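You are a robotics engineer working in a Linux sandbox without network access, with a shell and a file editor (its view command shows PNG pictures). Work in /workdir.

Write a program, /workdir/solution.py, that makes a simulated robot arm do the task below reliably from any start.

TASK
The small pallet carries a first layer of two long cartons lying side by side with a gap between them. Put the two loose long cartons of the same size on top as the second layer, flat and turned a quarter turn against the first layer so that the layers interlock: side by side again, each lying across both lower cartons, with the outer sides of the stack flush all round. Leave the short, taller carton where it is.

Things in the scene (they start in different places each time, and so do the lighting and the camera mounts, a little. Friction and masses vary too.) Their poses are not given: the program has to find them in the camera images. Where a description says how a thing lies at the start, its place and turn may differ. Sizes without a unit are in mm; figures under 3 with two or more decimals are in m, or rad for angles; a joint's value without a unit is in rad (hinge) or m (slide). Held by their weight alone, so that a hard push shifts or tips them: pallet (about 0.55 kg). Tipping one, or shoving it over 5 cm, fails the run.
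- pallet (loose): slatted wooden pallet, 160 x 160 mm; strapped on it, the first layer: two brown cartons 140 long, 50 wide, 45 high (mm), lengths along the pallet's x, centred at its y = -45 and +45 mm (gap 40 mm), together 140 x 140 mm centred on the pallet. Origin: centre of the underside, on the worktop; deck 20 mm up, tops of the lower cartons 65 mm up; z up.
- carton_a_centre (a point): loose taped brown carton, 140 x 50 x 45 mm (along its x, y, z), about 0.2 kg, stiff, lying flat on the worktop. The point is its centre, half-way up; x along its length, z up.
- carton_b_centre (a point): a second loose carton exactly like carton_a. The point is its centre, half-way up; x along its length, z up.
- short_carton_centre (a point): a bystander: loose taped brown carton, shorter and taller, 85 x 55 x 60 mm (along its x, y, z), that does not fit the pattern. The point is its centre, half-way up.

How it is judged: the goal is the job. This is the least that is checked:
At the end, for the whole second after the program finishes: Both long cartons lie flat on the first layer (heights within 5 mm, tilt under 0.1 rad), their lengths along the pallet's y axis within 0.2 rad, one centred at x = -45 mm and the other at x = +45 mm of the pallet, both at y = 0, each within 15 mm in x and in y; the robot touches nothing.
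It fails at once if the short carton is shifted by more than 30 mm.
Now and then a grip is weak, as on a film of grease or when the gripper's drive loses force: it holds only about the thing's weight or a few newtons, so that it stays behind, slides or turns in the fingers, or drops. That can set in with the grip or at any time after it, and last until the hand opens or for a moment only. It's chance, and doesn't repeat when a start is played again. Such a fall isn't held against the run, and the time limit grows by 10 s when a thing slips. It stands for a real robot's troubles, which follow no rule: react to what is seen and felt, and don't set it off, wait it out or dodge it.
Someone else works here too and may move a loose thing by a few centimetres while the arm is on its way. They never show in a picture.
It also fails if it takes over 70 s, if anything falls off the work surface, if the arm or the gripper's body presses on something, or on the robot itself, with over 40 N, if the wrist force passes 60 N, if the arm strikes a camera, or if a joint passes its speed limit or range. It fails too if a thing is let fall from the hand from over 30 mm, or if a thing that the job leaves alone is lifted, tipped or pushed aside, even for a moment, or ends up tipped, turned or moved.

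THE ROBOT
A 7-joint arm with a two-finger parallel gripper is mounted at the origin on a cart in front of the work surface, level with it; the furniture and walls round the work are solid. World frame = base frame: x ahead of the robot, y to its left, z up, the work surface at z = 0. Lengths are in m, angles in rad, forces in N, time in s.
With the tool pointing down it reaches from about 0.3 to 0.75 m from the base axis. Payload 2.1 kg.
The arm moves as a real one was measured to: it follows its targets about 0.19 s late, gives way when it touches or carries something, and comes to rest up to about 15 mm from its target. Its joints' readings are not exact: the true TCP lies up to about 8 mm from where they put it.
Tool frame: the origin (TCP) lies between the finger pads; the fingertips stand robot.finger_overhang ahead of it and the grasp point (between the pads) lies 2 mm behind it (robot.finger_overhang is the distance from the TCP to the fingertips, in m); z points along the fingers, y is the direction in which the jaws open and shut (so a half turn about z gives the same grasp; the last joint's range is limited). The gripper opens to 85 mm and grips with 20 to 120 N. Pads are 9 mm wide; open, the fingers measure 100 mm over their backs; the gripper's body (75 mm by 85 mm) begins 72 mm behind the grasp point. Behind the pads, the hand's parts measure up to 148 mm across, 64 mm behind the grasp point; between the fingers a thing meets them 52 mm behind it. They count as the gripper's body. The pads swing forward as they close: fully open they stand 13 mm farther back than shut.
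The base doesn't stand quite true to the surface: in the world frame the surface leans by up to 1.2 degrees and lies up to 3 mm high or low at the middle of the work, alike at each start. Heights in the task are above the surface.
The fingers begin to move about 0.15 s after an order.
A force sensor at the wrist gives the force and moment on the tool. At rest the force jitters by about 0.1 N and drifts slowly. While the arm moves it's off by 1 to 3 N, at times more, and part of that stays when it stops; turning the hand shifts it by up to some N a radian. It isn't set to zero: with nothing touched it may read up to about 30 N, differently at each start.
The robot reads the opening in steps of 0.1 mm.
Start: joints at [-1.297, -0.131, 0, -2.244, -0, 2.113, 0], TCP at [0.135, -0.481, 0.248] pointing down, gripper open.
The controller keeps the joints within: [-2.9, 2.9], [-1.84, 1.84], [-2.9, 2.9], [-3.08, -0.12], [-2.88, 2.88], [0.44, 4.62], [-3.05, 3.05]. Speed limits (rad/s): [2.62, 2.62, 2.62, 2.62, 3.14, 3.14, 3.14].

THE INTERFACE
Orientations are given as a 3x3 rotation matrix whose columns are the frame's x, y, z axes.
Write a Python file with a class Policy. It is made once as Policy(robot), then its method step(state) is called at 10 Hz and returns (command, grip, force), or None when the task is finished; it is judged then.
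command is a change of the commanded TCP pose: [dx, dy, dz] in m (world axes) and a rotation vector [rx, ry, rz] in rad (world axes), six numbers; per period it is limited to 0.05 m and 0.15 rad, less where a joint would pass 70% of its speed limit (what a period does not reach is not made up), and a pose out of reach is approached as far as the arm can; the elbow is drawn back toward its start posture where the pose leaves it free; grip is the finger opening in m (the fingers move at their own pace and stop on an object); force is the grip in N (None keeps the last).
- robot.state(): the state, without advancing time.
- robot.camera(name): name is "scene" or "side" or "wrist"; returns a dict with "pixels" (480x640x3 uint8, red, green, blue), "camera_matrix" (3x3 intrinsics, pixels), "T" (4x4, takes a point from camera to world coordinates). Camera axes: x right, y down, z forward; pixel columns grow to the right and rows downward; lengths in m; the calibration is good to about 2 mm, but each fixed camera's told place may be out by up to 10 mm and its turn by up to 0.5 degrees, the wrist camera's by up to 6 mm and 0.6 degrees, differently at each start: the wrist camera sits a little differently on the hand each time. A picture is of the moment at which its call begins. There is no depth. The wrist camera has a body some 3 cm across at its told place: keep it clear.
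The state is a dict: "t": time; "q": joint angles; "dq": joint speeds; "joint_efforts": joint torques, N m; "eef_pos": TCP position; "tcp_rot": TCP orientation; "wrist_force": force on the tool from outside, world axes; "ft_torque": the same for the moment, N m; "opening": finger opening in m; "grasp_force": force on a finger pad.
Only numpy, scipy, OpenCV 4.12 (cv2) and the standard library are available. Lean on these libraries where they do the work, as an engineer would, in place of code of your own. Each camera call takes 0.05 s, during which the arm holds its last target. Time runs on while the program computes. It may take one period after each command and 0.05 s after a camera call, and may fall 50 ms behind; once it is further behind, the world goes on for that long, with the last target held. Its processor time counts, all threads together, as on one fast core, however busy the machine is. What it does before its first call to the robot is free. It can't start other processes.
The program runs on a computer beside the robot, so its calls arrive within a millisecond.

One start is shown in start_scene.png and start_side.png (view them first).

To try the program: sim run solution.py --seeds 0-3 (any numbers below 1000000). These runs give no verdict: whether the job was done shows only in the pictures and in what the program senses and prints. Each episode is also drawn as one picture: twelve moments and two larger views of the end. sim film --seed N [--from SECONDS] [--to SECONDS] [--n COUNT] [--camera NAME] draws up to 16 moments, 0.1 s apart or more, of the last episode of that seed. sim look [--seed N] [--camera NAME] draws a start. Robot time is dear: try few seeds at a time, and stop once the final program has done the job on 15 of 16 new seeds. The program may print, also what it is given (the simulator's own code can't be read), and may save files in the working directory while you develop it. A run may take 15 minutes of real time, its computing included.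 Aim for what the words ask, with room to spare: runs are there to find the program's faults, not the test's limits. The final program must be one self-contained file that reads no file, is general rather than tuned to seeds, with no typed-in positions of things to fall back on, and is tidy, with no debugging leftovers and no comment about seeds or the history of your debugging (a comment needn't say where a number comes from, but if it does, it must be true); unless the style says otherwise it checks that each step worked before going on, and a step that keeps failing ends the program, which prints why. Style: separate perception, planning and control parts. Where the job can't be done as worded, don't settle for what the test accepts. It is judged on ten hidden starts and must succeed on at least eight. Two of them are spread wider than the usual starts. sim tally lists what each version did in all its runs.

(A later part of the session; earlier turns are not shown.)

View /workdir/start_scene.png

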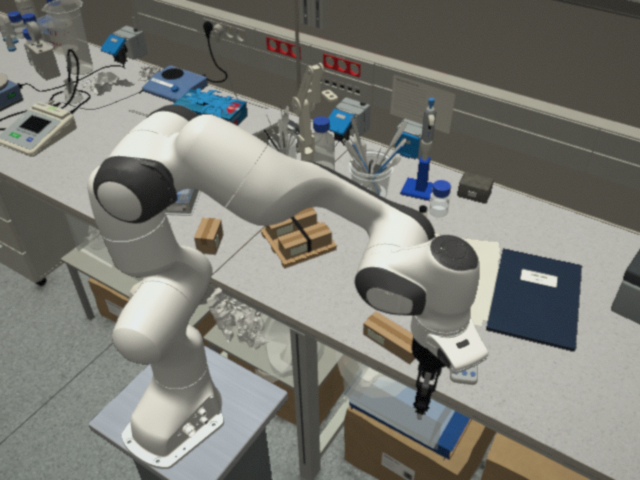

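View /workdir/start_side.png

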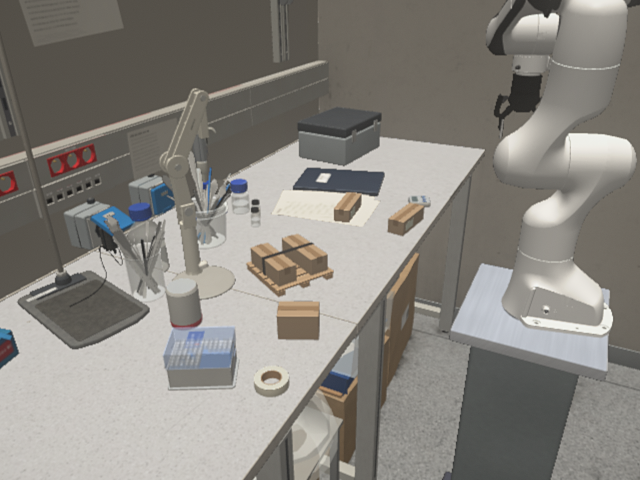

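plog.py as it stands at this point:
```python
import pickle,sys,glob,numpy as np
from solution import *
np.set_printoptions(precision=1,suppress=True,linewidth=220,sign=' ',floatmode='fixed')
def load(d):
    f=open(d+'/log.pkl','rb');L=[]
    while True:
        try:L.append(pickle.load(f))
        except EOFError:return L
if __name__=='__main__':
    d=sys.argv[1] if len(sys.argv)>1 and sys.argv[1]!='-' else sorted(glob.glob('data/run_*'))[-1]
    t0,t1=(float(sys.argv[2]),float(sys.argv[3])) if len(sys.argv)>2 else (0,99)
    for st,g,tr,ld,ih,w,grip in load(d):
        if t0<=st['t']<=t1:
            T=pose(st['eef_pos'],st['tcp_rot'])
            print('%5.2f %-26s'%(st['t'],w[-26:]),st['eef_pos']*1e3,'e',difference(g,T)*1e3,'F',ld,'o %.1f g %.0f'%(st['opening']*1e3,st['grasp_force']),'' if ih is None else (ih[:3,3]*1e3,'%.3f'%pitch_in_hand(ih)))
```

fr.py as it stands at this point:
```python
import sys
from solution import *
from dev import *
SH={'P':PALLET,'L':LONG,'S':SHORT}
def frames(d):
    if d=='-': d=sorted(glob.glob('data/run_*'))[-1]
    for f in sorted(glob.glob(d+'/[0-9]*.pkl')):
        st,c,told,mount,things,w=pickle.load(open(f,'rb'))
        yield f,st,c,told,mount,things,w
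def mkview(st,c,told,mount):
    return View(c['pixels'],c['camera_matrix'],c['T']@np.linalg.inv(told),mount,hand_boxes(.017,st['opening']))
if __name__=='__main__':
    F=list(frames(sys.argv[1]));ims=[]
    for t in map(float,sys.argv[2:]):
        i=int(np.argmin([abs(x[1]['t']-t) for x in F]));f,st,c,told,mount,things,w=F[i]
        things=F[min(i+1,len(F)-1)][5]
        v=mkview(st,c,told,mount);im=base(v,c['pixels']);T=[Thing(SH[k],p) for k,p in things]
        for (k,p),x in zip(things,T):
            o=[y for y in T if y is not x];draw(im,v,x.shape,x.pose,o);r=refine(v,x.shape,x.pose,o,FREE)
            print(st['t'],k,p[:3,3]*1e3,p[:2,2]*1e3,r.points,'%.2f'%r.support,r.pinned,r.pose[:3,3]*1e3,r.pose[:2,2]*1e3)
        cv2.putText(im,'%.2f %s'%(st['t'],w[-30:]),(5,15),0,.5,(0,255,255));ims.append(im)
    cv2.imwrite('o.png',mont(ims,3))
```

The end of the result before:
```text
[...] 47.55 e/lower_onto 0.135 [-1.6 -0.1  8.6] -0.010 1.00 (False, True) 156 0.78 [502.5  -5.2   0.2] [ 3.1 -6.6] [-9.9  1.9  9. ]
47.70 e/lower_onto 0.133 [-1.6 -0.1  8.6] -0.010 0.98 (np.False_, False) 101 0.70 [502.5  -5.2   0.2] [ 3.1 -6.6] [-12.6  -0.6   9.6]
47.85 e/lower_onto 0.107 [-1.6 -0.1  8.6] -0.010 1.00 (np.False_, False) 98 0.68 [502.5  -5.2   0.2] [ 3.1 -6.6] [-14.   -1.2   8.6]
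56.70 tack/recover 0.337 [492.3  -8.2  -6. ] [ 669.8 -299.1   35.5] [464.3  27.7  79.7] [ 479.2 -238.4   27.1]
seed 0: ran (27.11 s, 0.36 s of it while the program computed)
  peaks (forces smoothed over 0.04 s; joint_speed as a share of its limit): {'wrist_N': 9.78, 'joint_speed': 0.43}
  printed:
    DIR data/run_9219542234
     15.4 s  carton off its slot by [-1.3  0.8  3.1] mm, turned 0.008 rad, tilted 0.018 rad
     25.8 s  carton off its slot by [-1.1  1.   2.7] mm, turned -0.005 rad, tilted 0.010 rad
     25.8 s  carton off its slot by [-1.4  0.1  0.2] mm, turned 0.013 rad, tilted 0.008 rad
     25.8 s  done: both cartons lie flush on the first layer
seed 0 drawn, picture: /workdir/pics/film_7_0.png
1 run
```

View /workdir/pics/film_7_0.png

```bash
cd /workdir; python3 plog.py - 5.3 26 | grep -v '/move ' | cut -c1-135; python3 fr.py - 13 13.5 15.4 23 23.6 25.8
```

View /workdir/o.png

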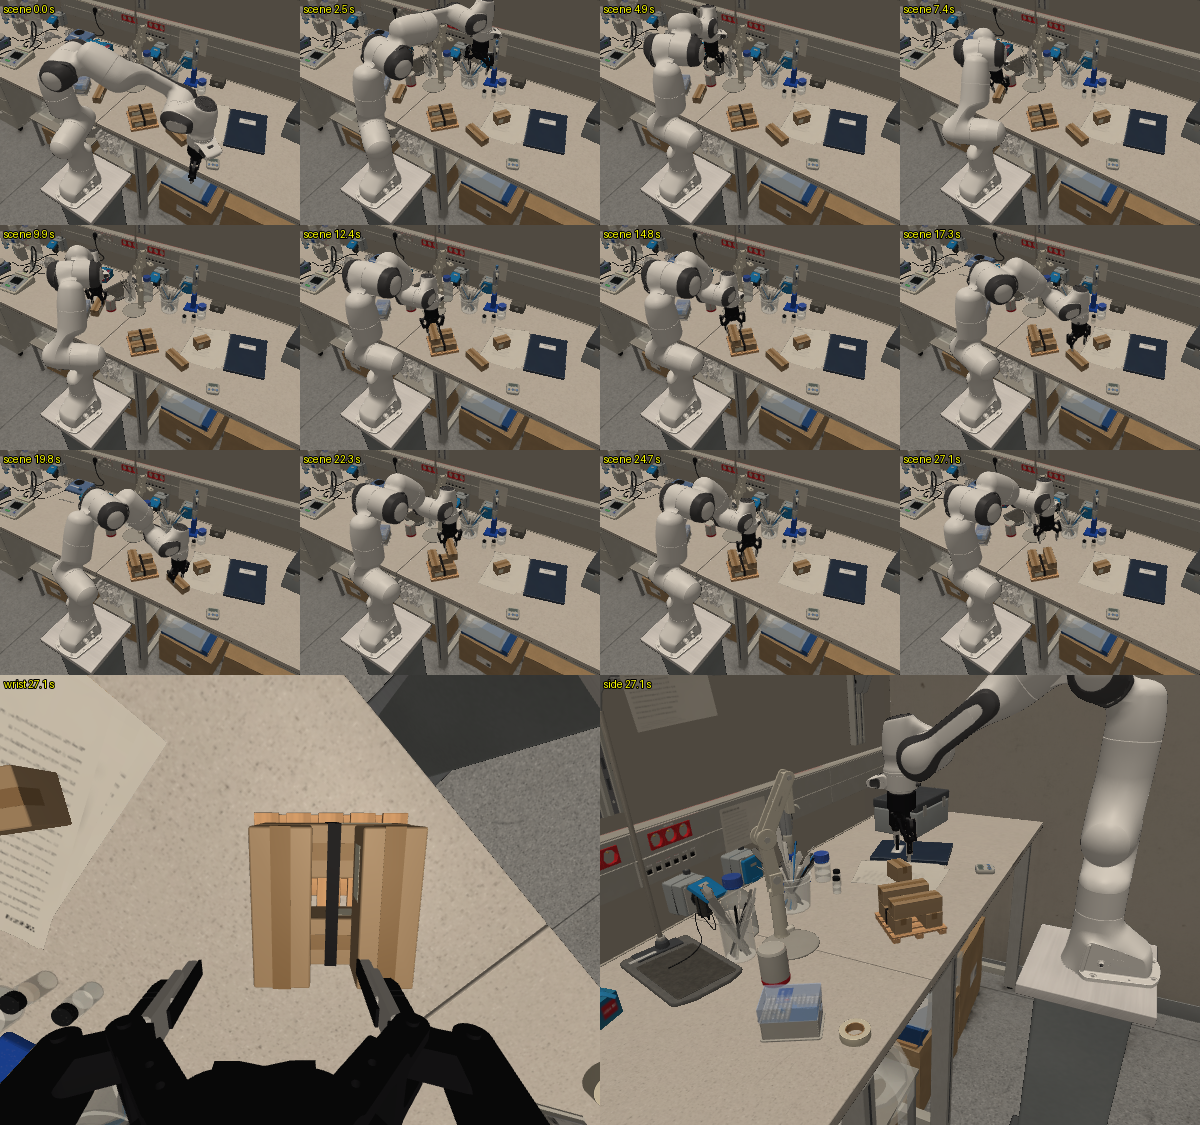

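```text
 5.38 pick/wait                  [ 525.3  335.9  144.6] e [ 14.6  16.1 -11.8 -10.4 -23.0  16.5] F [-3.0 -0.5 -0.9] o 73.9 g 0 
 5.47 pick/wait                  [ 525.7  345.9  134.3] e [ 14.3   6.0  -1.5  -9.2 -25.2   1.6] F [-2.9 -1.0 -0.7] o 73.9 g 0 
 5.58 pick/reach_down            [ 527.7  349.8  129.6] e [ 10.7  12.4  -4.2  -8.1 -25.1   9.5] F [-0.1 -0.4  0.2] o 73.9 g 0 
 5.78 pick/reach_down            [ 539.3  349.9  131.7] e [ -0.4  11.4 -22.6  -2.6  -4.7  10.7] F [ 0.9 -1.7  1.1] o 73.9 g 0 
 5.92 pick/reach_down            [ 542.9  354.4  131.0] e [ -3.5   6.3 -38.0  -0.7   4.0   3.8] F [ 1.5 -1.0  2.4] o 73.9 g 0 
 6.08 pick/reach_down            [ 540.2  360.3  120.3] e [ -0.4  -0.2 -42.8  -0.0   0.6  -4.4] F [ 0.4 -0.0  1.3] o 73.9 g 0 
 6.22 pick/reach_down            [ 537.6  364.2  103.4] e [  2.3  -4.2 -37.5   0.5  -6.8  -8.3] F [-0.4 -1.8  0.9] o 73.9 g 0 
 6.38 pick/reach_down            [ 538.4  364.5   86.0] e [  1.3  -4.6 -29.0  -0.2  -9.1  -5.2] F [ 0.7 -0.9  0.0] o 73.9 g 0 
 6.53 pick/reach_down            [ 542.7  360.8   71.6] e [ -3.3  -1.0 -21.3  -1.5  -6.2   2.2] F [-0.1 -1.9  0.2] o 73.9 g 0 
 6.67 pick/reach_down            [ 545.4  357.7   61.1] e [ -6.2   2.1 -17.0  -1.8  -2.5   7.1] F [ 1.0 -1.3  0.7] o 73.9 g 0 
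 6.83 pick/reach_down            [ 543.7  358.3   53.6] e [ -4.6   1.3 -15.7  -0.3  -1.0   3.4] F [ 1.1 -1.3  0.5] o 73.9 g 0 
 6.97 pick/reach_down            [ 539.9  361.4   47.9] e [ -0.8  -1.9 -16.1   2.2  -0.5  -5.0] F [ 0.4 -0.9  0.9] o 73.9 g 0 
 7.12 pick/reach_down            [ 538.0  362.8   42.6] e [  1.0  -3.2 -12.4   4.6   1.2  -8.7] F [-0.1 -0.4  1.1] o 73.9 g 0 
 7.28 pick/reach_down            [ 539.6  360.5   36.8] e [-0.8 -0.8 -6.8  6.4  4.0 -6.1] F [ 0.4 -1.0  0.1] o 73.9 g 0 
 7.42 pick/reach_down            [ 542.3  356.6   32.3] e [-3.7  3.2 -2.4  8.1  6.1 -0.1] F [ 0.2 -0.9  0.5] o 73.9 g 0 
 7.58 pick/reach_down            [ 543.3  355.2   30.5] e [-4.8  4.6 -0.6  9.4  7.6  1.6] F [ 0.9 -1.0  0.3] o 73.9 g 0 
 7.72 pick/reach_down            [ 541.9  357.6   30.2] e [-3.4  2.2 -0.4 10.1  8.6 -3.1] F [ 0.3 -0.6  0.2] o 73.9 g 0 
 7.88 pick/set_fingers/wait      [ 539.3  361.3   30.0] e [-0.9 -1.5 -0.2  8.4  7.2 -5.1] F [ 0.6 -0.3  0.8] o 73.9 g 0 
 8.03 pick/set_fingers/wait      [ 538.4  362.4   29.8] e [ 0.1 -2.6  0.0  6.4  5.3 -0.8] F [ 0.5 -0.8  0.4] o 73.9 g 0 
 8.12 pick/set_fingers/wait      [ 539.4  361.1   29.6] e [-1.0 -1.3  0.2  8.2  7.1  1.3] F [ 0.3 -0.8  0.7] o 68.1 g 0 
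 8.22 pick/set_fingers/wait      [ 540.4  359.7   29.4] e [-2.0  0.1  0.4 10.4  8.9  3.9] F [-0.1 -0.3  1.6] o 53.1 g 1 
 8.32 pick/set_fingers/wait      [ 541.3  360.1   31.2] e [-2.8 -0.3 -1.3  8.7 11.7  7.0] F [ 0.9 -1.3  0.2] o 47.9 g 62 
11.07 place/wait                 [ 478.5   42.8  127.0] e [-10.1 -14.2   8.3  -8.0 -29.2  51.8] F [ 0.4 -2.9 -2.0] o 47.9 g 62 (array([
11.18 place/wait                 [ 473.9   32.9  127.6] e [ -5.5  -4.3   7.8  -8.7 -27.8  38.0] F [-0.8 -2.6 -1.5] o 47.9 g 62 (array([
11.28 place/lower_onto           [ 471.4   30.2  128.1] e [ -7.7   7.2   7.2  -2.3 -30.3  40.1] F [ 0.1  0.3  0.6] o 47.9 g 62 (array([
11.56 place/lower_onto           [ 467.4   31.0  128.6] e [ -3.7   6.5  -3.0   5.9 -10.4  11.8] F [ 0.5  0.6  0.4] o 47.9 g 62 (array([
11.71 place/lower_onto           [ 465.1   34.5  129.3] e [ -1.4   3.0 -11.0   4.7  -3.8   0.2] F [ 0.5  0.7  0.9] o 47.9 g 62 (array([
11.86 place/lower_onto           [ 462.8   36.7  127.5] e [  0.8   1.0 -14.7   4.3  -2.7  -4.6] F [ 0.6  0.5  0.7] o 47.9 g 62 (array([
12.01 place/lower_onto           [ 460.7   37.4  123.4] e [  3.0   0.4 -14.7   4.8  -1.8  -7.0] F [ 0.7  0.4 -0.1] o 47.9 g 62 (array([
12.16 place/lower_onto           [ 459.8   38.0  118.0] e [  3.8   0.1 -12.5   4.6  -1.5  -9.0] F [ 0.8  0.9 -0.2] o 47.9 g 62 (array([
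12.31 place/lower_onto           [ 460.6   38.2  112.8] e [  2.8   0.0 -10.1   5.9  -0.4  -9.7] F [ 0.8  0.9  0.4] o 47.9 g 62 (array([
12.46 place/lower_onto           [ 461.4   37.8  108.5] e [ 1.9  0.5 -7.3  5.7 -0.7 -8.6] F [ 0.3  1.3  0.5] o 47.9 g 62 (array([-2.0, 
12.61 place/lower_onto           [ 462.0   37.0  105.2] e [ 1.4  1.4 -4.3  5.2 -1.7 -7.2] F [ 0.7  1.3  0.3] o 47.9 g 62 (array([-2.0, 
12.76 place/lower_onto           [ 462.4   36.6  103.2] e [ 0.8  1.9 -2.2  5.4 -1.0 -6.4] F [ 0.7  0.8  0.5] o 47.9 g 62 (array([-2.0, 
12.91 place/lower_onto           [ 462.7   37.1  102.1] e [ 0.5  1.4 -1.2  5.5 -0.4 -7.4] F [ 0.9  0.8  0.2] o 47.9 g 62 (array([-2.0, 
13.06 place/lower_onto           [ 462.7   37.8  101.7] e [ 0.4  0.7 -3.3  5.5 -0.2 -8.2] F [ 0.9  0.8  0.4] o 47.9 g 62 (array([-2.0, 
13.21 place/lower_onto           [ 462.8   38.1  101.6] e [ 0.3  0.5 -5.7  5.1  0.8 -8.4] F [ 1.0  0.8  0.5] o 47.9 g 62 (array([-2.0, 
13.36 place/lower_onto           [ 463.2   37.7  100.9] e [-0.2  0.9 -7.4  5.3  1.9 -7.2] F [ 1.0  0.8  0.4] o 47.9 g 62 (array([-2.0, 
13.51 place/lower_onto           [ 463.3   37.5   98.7] e [-0.3  1.1 -7.7  5.5  1.8 -6.9] F [ 0.6  1.2  0.4] o 47.9 g 62 (array([-2.0, 
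13.66 place/lower_onto           [ 463.8   37.6   97.2] e [-0.9  1.0 -8.7  5.6  2.8 -6.8] F [-0.3  0.6  3.4] o 47.9 g 62 (array([-2.0, 
13.81 place/lower_onto/relax     [ 464.3   37.7   97.1] e [ 0.0  0.0  0.0  0.0  0.0  0.0] F [-1.0  0.5  4.5] o 47.9 g 62 (array([-2.0, 
13.91 e/release/set_fingers/wait [ 464.4   37.7   97.0] e [-0.1 -0.0  0.1 -0.2  1.0 -0.0] F [-1.5  0.4  6.2] o 47.9 g 62 (array([-2.0, 
14.01 e/release/set_fingers/wait [ 464.5   37.7   97.0] e [-0.2 -0.1  0.1 -0.3  1.2 -0.1] F [-0.9  0.5  4.9] o 47.9 g 62 (array([-2.0, 
14.11 e/release/set_fingers/wait [ 464.5   37.8   97.0] e [-0.2 -0.2  0.1 -0.3  1.2 -0.3] F [ 0.8  0.9  2.4] o 53.8 g 0 (array([-2.0,  
14.21 e/release/set_fingers/wait [ 464.6   38.1   97.1] e [-0.4 -0.5  0.0 -0.4  1.8 -0.9] F [ 0.8  0.9  2.6] o 68.6 g 0 (array([-2.0,  
15.11 inspect/wait               [ 466.4   40.9  184.6] e [-4.9  1.9 22.3  6.7 10.8 -1.8] F [ 0.4  1.9  4.0] o 70.0 g 0 
15.21 inspect/wait               [ 463.7   41.3  198.6] e [-2.2  1.5  8.3  5.1 15.5 -0.0] F [ 0.4  0.6  3.5] o 70.0 g 0 
15.31 inspect/wait               [ 461.1   41.7  205.3] e [  0.4   1.1   1.6   3.3  15.8   1.8] F [-0.1  0.8  2.7] o 75.9 g 0 
16.56 pick/wait                  [ 470.8 -206.5  155.4] e [ 15.4 -21.2  -8.3   4.6  -4.6  52.7] F [ 0.3 -1.6  1.6] o 73.9 g 0 
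16.66 pick/wait                  [ 473.0 -221.2  150.6] e [13.2 -6.6 -3.5  6.7 -9.6 30.5] F [ 0.9 -0.9  2.3] o 73.9 g 0 
16.76 pick/reach_down            [ 475.1 -227.5  147.4] e [  4.0  -4.3 -17.6   8.8 -14.3  15.2] F [ 0.0  0.6 -0.0] o 73.9 g 0 
16.96 pick/reach_down            [ 485.1 -226.3  146.7] e [ -5.6  -6.2 -32.9   4.5  -8.1  -9.7] F [ 0.9  0.6  0.6] o 73.9 g 0 
17.11 pick/reach_down            [ 488.5 -227.3  140.5] e [ -8.6  -5.8 -42.8   1.6  -0.6 -15.1] F [ 0.9  1.7  2.1] o 73.9 g 0 
17.26 pick/reach_down            [ 485.8 -232.6  125.4] e [ -5.7  -0.9 -43.3   2.5  -2.2  -3.8] F [ 0.6  0.6  0.5] o 73.9 g 0 
17.41 pick/reach_down            [ 478.9 -236.7  106.9] e [  1.3   3.1 -36.5   3.8  -8.9   6.9] F [ 0.1  0.8 -1.0] o 73.9 g 0 
17.56 pick/reach_down            [ 475.3 -236.8   90.4] e [  5.0   3.4 -28.9   2.4  -9.8   7.3] F [-0.3  1.8 -1.6] o 73.9 g 0 
17.71 pick/reach_down            [ 478.1 -232.9   77.4] e [  2.2  -0.4 -22.6   0.1  -4.8   0.8] F [-0.7  1.1 -0.1] o 73.9 g 0 
17.86 pick/reach_down            [ 481.4 -229.2   66.8] e [ -0.9  -4.0 -18.2  -0.8  -0.7  -4.2] F [ 1.1  2.0 -0.3] o 73.9 g 0 
18.01 pick/reach_down            [ 481.2 -229.5   58.6] e [ -0.6  -3.8 -16.1   0.0  -1.7  -3.6] F [ 0.3  1.7 -0.2] o 73.9 g 0 
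18.16 pick/reach_down            [ 479.0 -233.1   52.4] e [  1.6  -0.1 -15.9   1.0  -3.7   0.6] F [ 0.3  0.8 -0.4] o 73.9 g 0 
18.31 pick/reach_down            [ 477.8 -235.8   46.9] e [  2.8   2.8 -12.2   1.0  -3.3   3.1] F [ 0.6  0.6  0.5] o 73.9 g 0 
18.46 pick/reach_down            [ 478.6 -234.7   41.2] e [ 1.9  1.8 -6.6  0.2 -1.4  1.4] F [ 0.3  0.7  0.2] o 73.9 g 0 
18.61 pick/set_fingers/wait      [ 479.9 -231.4   36.7] e [ 0.6 -1.6 -2.1 -0.9 -1.4 -4.9] F [ 0.4  1.7 -0.1] o 73.9 g 0 
18.76 pick/set_fingers/wait      [ 480.5 -229.5   34.7] e [-0.0 -3.4 -0.1 -2.0 -1.5 -8.1] F [ 0.5  1.3  0.3] o 73.9 g 0 
18.86 pick/set_fingers/wait      [ 480.3 -229.7   34.4] e [ 0.2 -3.2  0.2 -2.8 -1.3 -7.1] F [ 0.7  1.6 -0.1] o 68.1 g 0 
18.96 pick/set_fingers/wait      [ 479.9 -230.4   34.3] e [ 0.5 -2.5  0.3 -3.8 -0.9 -5.0] F [ 0.7  1.1  0.1] o 53.1 g 0 
19.06 pick/set_fingers/wait      [ 481.1 -231.2   35.8] e [-0.6 -1.8 -1.2 -3.7  2.9 -3.9] F [ 1.0  0.7 -1.2] o 47.7 g 62 
21.66 place/wait                 [527.7 -33.1 168.6] e [  2.9   6.5   8.8 -27.7 -18.4 -54.4] F [ 0.0  4.1 -2.4] o 47.7 g 62 (array([-1.
21.76 place/wait                 [528.3 -22.6 168.6] e [  2.4  -4.0   8.7 -24.5 -17.5 -32.3] F [ 0.6  3.9 -1.4] o 47.7 g 62 (array([-1.
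21.86 place/lower_onto           [528.4 -19.7 168.6] e [  0.8  -7.8  -5.2 -33.6 -10.8 -17.5] F [ 0.2 -0.9  0.2] o 47.7 g 62 (array([-1.
22.06 place/lower_onto           [530.0 -27.2 169.3] e [ -1.1  -0.4 -19.7 -13.8  -6.2   6.8] F [-0.2 -1.9  0.1] o 47.7 g 62 (array([-1.
22.21 place/lower_onto           [530.4 -31.5 167.5] e [ -1.6   3.9 -30.8   2.4  -2.9  13.2] F [ 0.0 -2.0  0.1] o 47.7 g 62 (array([-1.
22.36 place/lower_onto           [529.1 -30.4 157.5] e [ -0.5   3.0 -30.6   3.0  -1.0  10.4] F [-0.6 -0.9 -0.1] o 47.7 g 62 (array([-1.
22.51 place/lower_onto           [526.5 -27.3 143.1] e [  2.0   0.2 -23.5  -0.5  -6.1   5.4] F [-0.6 -1.5  0.1] o 47.7 g 62 (array([-1.
22.66 place/lower_onto           [525.8 -24.9 130.5] e [  2.5  -1.9 -16.3  -3.6  -9.5   1.3] F [-0.8 -1.5 -0.2] o 47.7 g 62 (array([-1.
22.81 place/lower_onto           [527.4 -25.5 121.7] e [  0.7  -1.0 -11.7  -3.8  -6.6  -0.1] F [-0.4 -1.5 -0.6] o 47.7 g 62 (array([-1.
22.96 place/lower_onto           [529.0 -27.8 115.6] e [-1.2  1.7 -8.8 -2.1 -1.7  1.0] F [-0.8 -1.5 -0.6] o 47.7 g 62 (array([-1.9, -0.
23.11 place/lower_onto           [529.0 -28.8 110.9] e [-1.3  2.9 -7.2 -0.7 -1.2  0.7] F [-0.4 -1.8 -0.0] o 47.7 g 62 (array([-1.9, -0.
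23.26 place/lower_onto           [527.9 -27.2 107.4] e [-0.2  1.4 -4.8 -0.4 -3.7 -0.8] F [-0.5 -1.8  0.1] o 47.7 g 62 (array([-1.9, -0.
23.41 place/lower_onto           [527.1 -24.7 104.6] e [ 0.5 -1.0 -4.6 -1.0 -3.3 -1.6] F [-0.2 -1.6 -0.0] o 47.7 g 62 (array([-1.9, -0.
23.56 place/lower_onto           [527.1 -23.9 102.7] e [ 0.5 -1.6 -5.3 -1.8 -1.2 -1.8] F [ 0.2 -1.5 -0.0] o 47.7 g 62 (array([-1.9, -0.
23.71 place/lower_onto           [527.5 -25.3 101.0] e [ 0.0 -0.1 -6.2 -1.3  0.3  0.1] F [-0.7 -2.0  0.3] o 47.7 g 62 (array([-1.9, -0.
23.86 place/lower_onto           [527.5 -26.2  99.4] e [-0.0  0.8 -7.1 -0.7 -0.8  1.7] F [-1.4 -1.7  3.1] o 47.7 g 62 (array([-1.9, -0.
24.01 place/lower_onto           [527.8 -26.1  99.5] e [-0.4  0.7 -9.6 -0.6  1.2  1.3] F [-1.4 -2.0  3.1] o 47.7 g 62 (array([-1.9, -0.
24.16 place/lower_onto/relax     [527.9 -26.1  99.2] e [ 0.0  0.0  0.0  0.0  0.0  0.0] F [-2.2 -2.0  5.7] o 47.7 g 62 (array([-1.9, -0.
24.26 e/release/set_fingers/wait [528.0 -26.1  99.1] e [-0.0  0.0  0.1  0.3  0.3 -0.1] F [-2.4 -2.0  6.4] o 47.7 g 63 (array([-1.9, -0.
24.36 e/release/set_fingers/wait [528.0 -26.1  99.2] e [-0.1  0.0 -0.0  0.5  0.4 -0.2] F [-1.9 -1.7  5.1] o 47.7 g 62 (array([-1.9, -0.
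24.46 e/release/set_fingers/wait [528.1 -26.1  99.2] e [-0.1 -0.0 -0.0  0.8  0.6 -0.4] F [-0.3 -1.8  1.9] o 53.7 g 0 (array([-1.9, -0.1
24.56 e/release/set_fingers/wait [528.3 -26.3  99.3] e [-0.3  0.1 -0.1  1.2  1.4 -0.3] F [-0.2 -1.6  2.4] o 68.6 g 0 (array([-1.9, -0.1
25.46 inspect/wait               [529.5 -25.6 187.5] e [-3.9  4.7 21.5 21.1 10.5  1.4] F [-0.5 -1.1  2.7] o 70.0 g 0 
25.56 inspect/wait               [527.2 -23.9 201.5] e [-1.6  3.1  7.5 18.4 14.3  5.5] F [ 0.0 -1.5  2.6] o 70.0 g 0 
25.66 inspect/wait               [525.0 -22.3 207.9] e [  0.6   1.4   1.1  14.3  14.5   8.8] F [-0.9 -1.2  2.8] o 75.9 g 0 
25.76                            [523.7 -21.5 208.5] e [  1.9   0.6   0.5  11.3  10.8   8.4] F [-0.4 -1.3  2.3] o 84.9 g 0 
13.0583 P [497.7   3.4   2.2] [-35.4  25.8] 245 0.92 True [497.9   3.6   2.3] [-38.   20.7]
13.0583 S [ 678.8 -305.6   40.8] [-29.7  47.5] 0 0.00 False [ 678.8 -305.6   40.8] [-29.7  47.5]
13.0583 L [ 489.5 -232.7   28.7] [-31.9  40.9] 0 0.00 False [ 489.5 -232.7   28.7] [-31.9  40.9]
13.0583 L [461.7  35.9  93.4] [-35.4  31. ] 96 0.91 True [460.9  36.4  95.3] [-15.8  14.8]
13.5083 P [497.5   3.5   2.2] [-33.5  25.4] 247 0.94 True [497.6   3.7   2.3] [-35.9  20.5]
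13.5083 S [ 678.8 -305.6   40.8] [-29.7  47.5] 0 0.00 False [ 678.8 -305.6   40.8] [-29.7  47.5]
13.5083 L [ 489.5 -232.7   28.7] [-31.9  40.9] 0 0.00 False [ 489.5 -232.7   28.7] [-31.9  40.9]
13.5083 L [462.3  35.5  90.4] [-36.   30.8] 97 0.96 True [461.9  34.9  91.1] [-27.3  55.9]
15.4083 P [499.7   0.1   3.4] [-31.7  31.4] 362 0.96 True [499.8   0.3   3.4] [-34.8  26.3]
15.4083 S [ 678.8 -305.6   40.8] [-29.7  47.5] 0 0.00 False [ 678.8 -305.6   40.8] [-29.7  47.5]
15.4083 L [ 489.5 -232.7   28.7] [-31.9  40.9] 140 0.93 True [ 489.9 -234.7   31.6] [-44.3  43.2]
15.4083 L [464.8  32.6  91.9] [-22.5  47.2] 170 0.96 True [464.4  32.8  92.8] [ 3.  49.6]
22.9583 P [496.6   0.2  -0.7] [-31.3  35.3] 159 0.84 True [496.8   0.5   0.1] [-37.1  27.1]
22.9583 S [ 678.8 -305.6   40.8] [-29.7  47.5] 0 0.00 False [ 678.8 -305.6   40.8] [-29.7  47.5]
22.9583 L [527.8 -29.5 107. ] [-29.7  33.6] 96 0.97 True [527.4 -29.  108.1] [-19.    7.1]
22.9583 L [462.2  33.3  85.8] [-26.2  29.4] 172 0.94 True [462.3  33.3  85.9] [-30.9  19.8]
23.5583 P [496.3   0.7  -0.9] [-30.5  35.5] 146 0.84 True [496.6   0.9   0.1] [-36.   27.4]
23.5583 S [ 678.8 -305.6   40.8] [-29.7  47.5] 0 0.00 False [ 678.8 -305.6   40.8] [-29.7  47.5]
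23.5583 L [525.8 -25.6  94. ] [-29.9  33.1] 98 0.98 True [525.  -26.   93.5] [ 2.  37.3]
23.5583 L [461.9  33.6  85.8] [-25.1  29.5] 164 0.93 True [462.1  33.7  86. ] [-30.5  19.4]
25.7583 P [496.2   0.8  -0.7] [-30.6  35. ] 181 0.72 True [507.1  -1.5  -4.7] [-154.8   34.4]
25.7583 S [ 678.8 -305.6   40.8] [-29.7  47.5] 73 0.48 False [ 676.3 -302.    38.8] [-95.5  18.9]
25.7583 L [526.6 -27.8  90.9] [-32.2  34.2] 209 0.96 True [527.8 -31.3  93.7] [ 8.7 35. ]
25.7583 L [461.9  33.9  85.8] [-26.8  26.6] 191 0.99 True [464.1  30.6  86.3] [-20.9  41.5]
```

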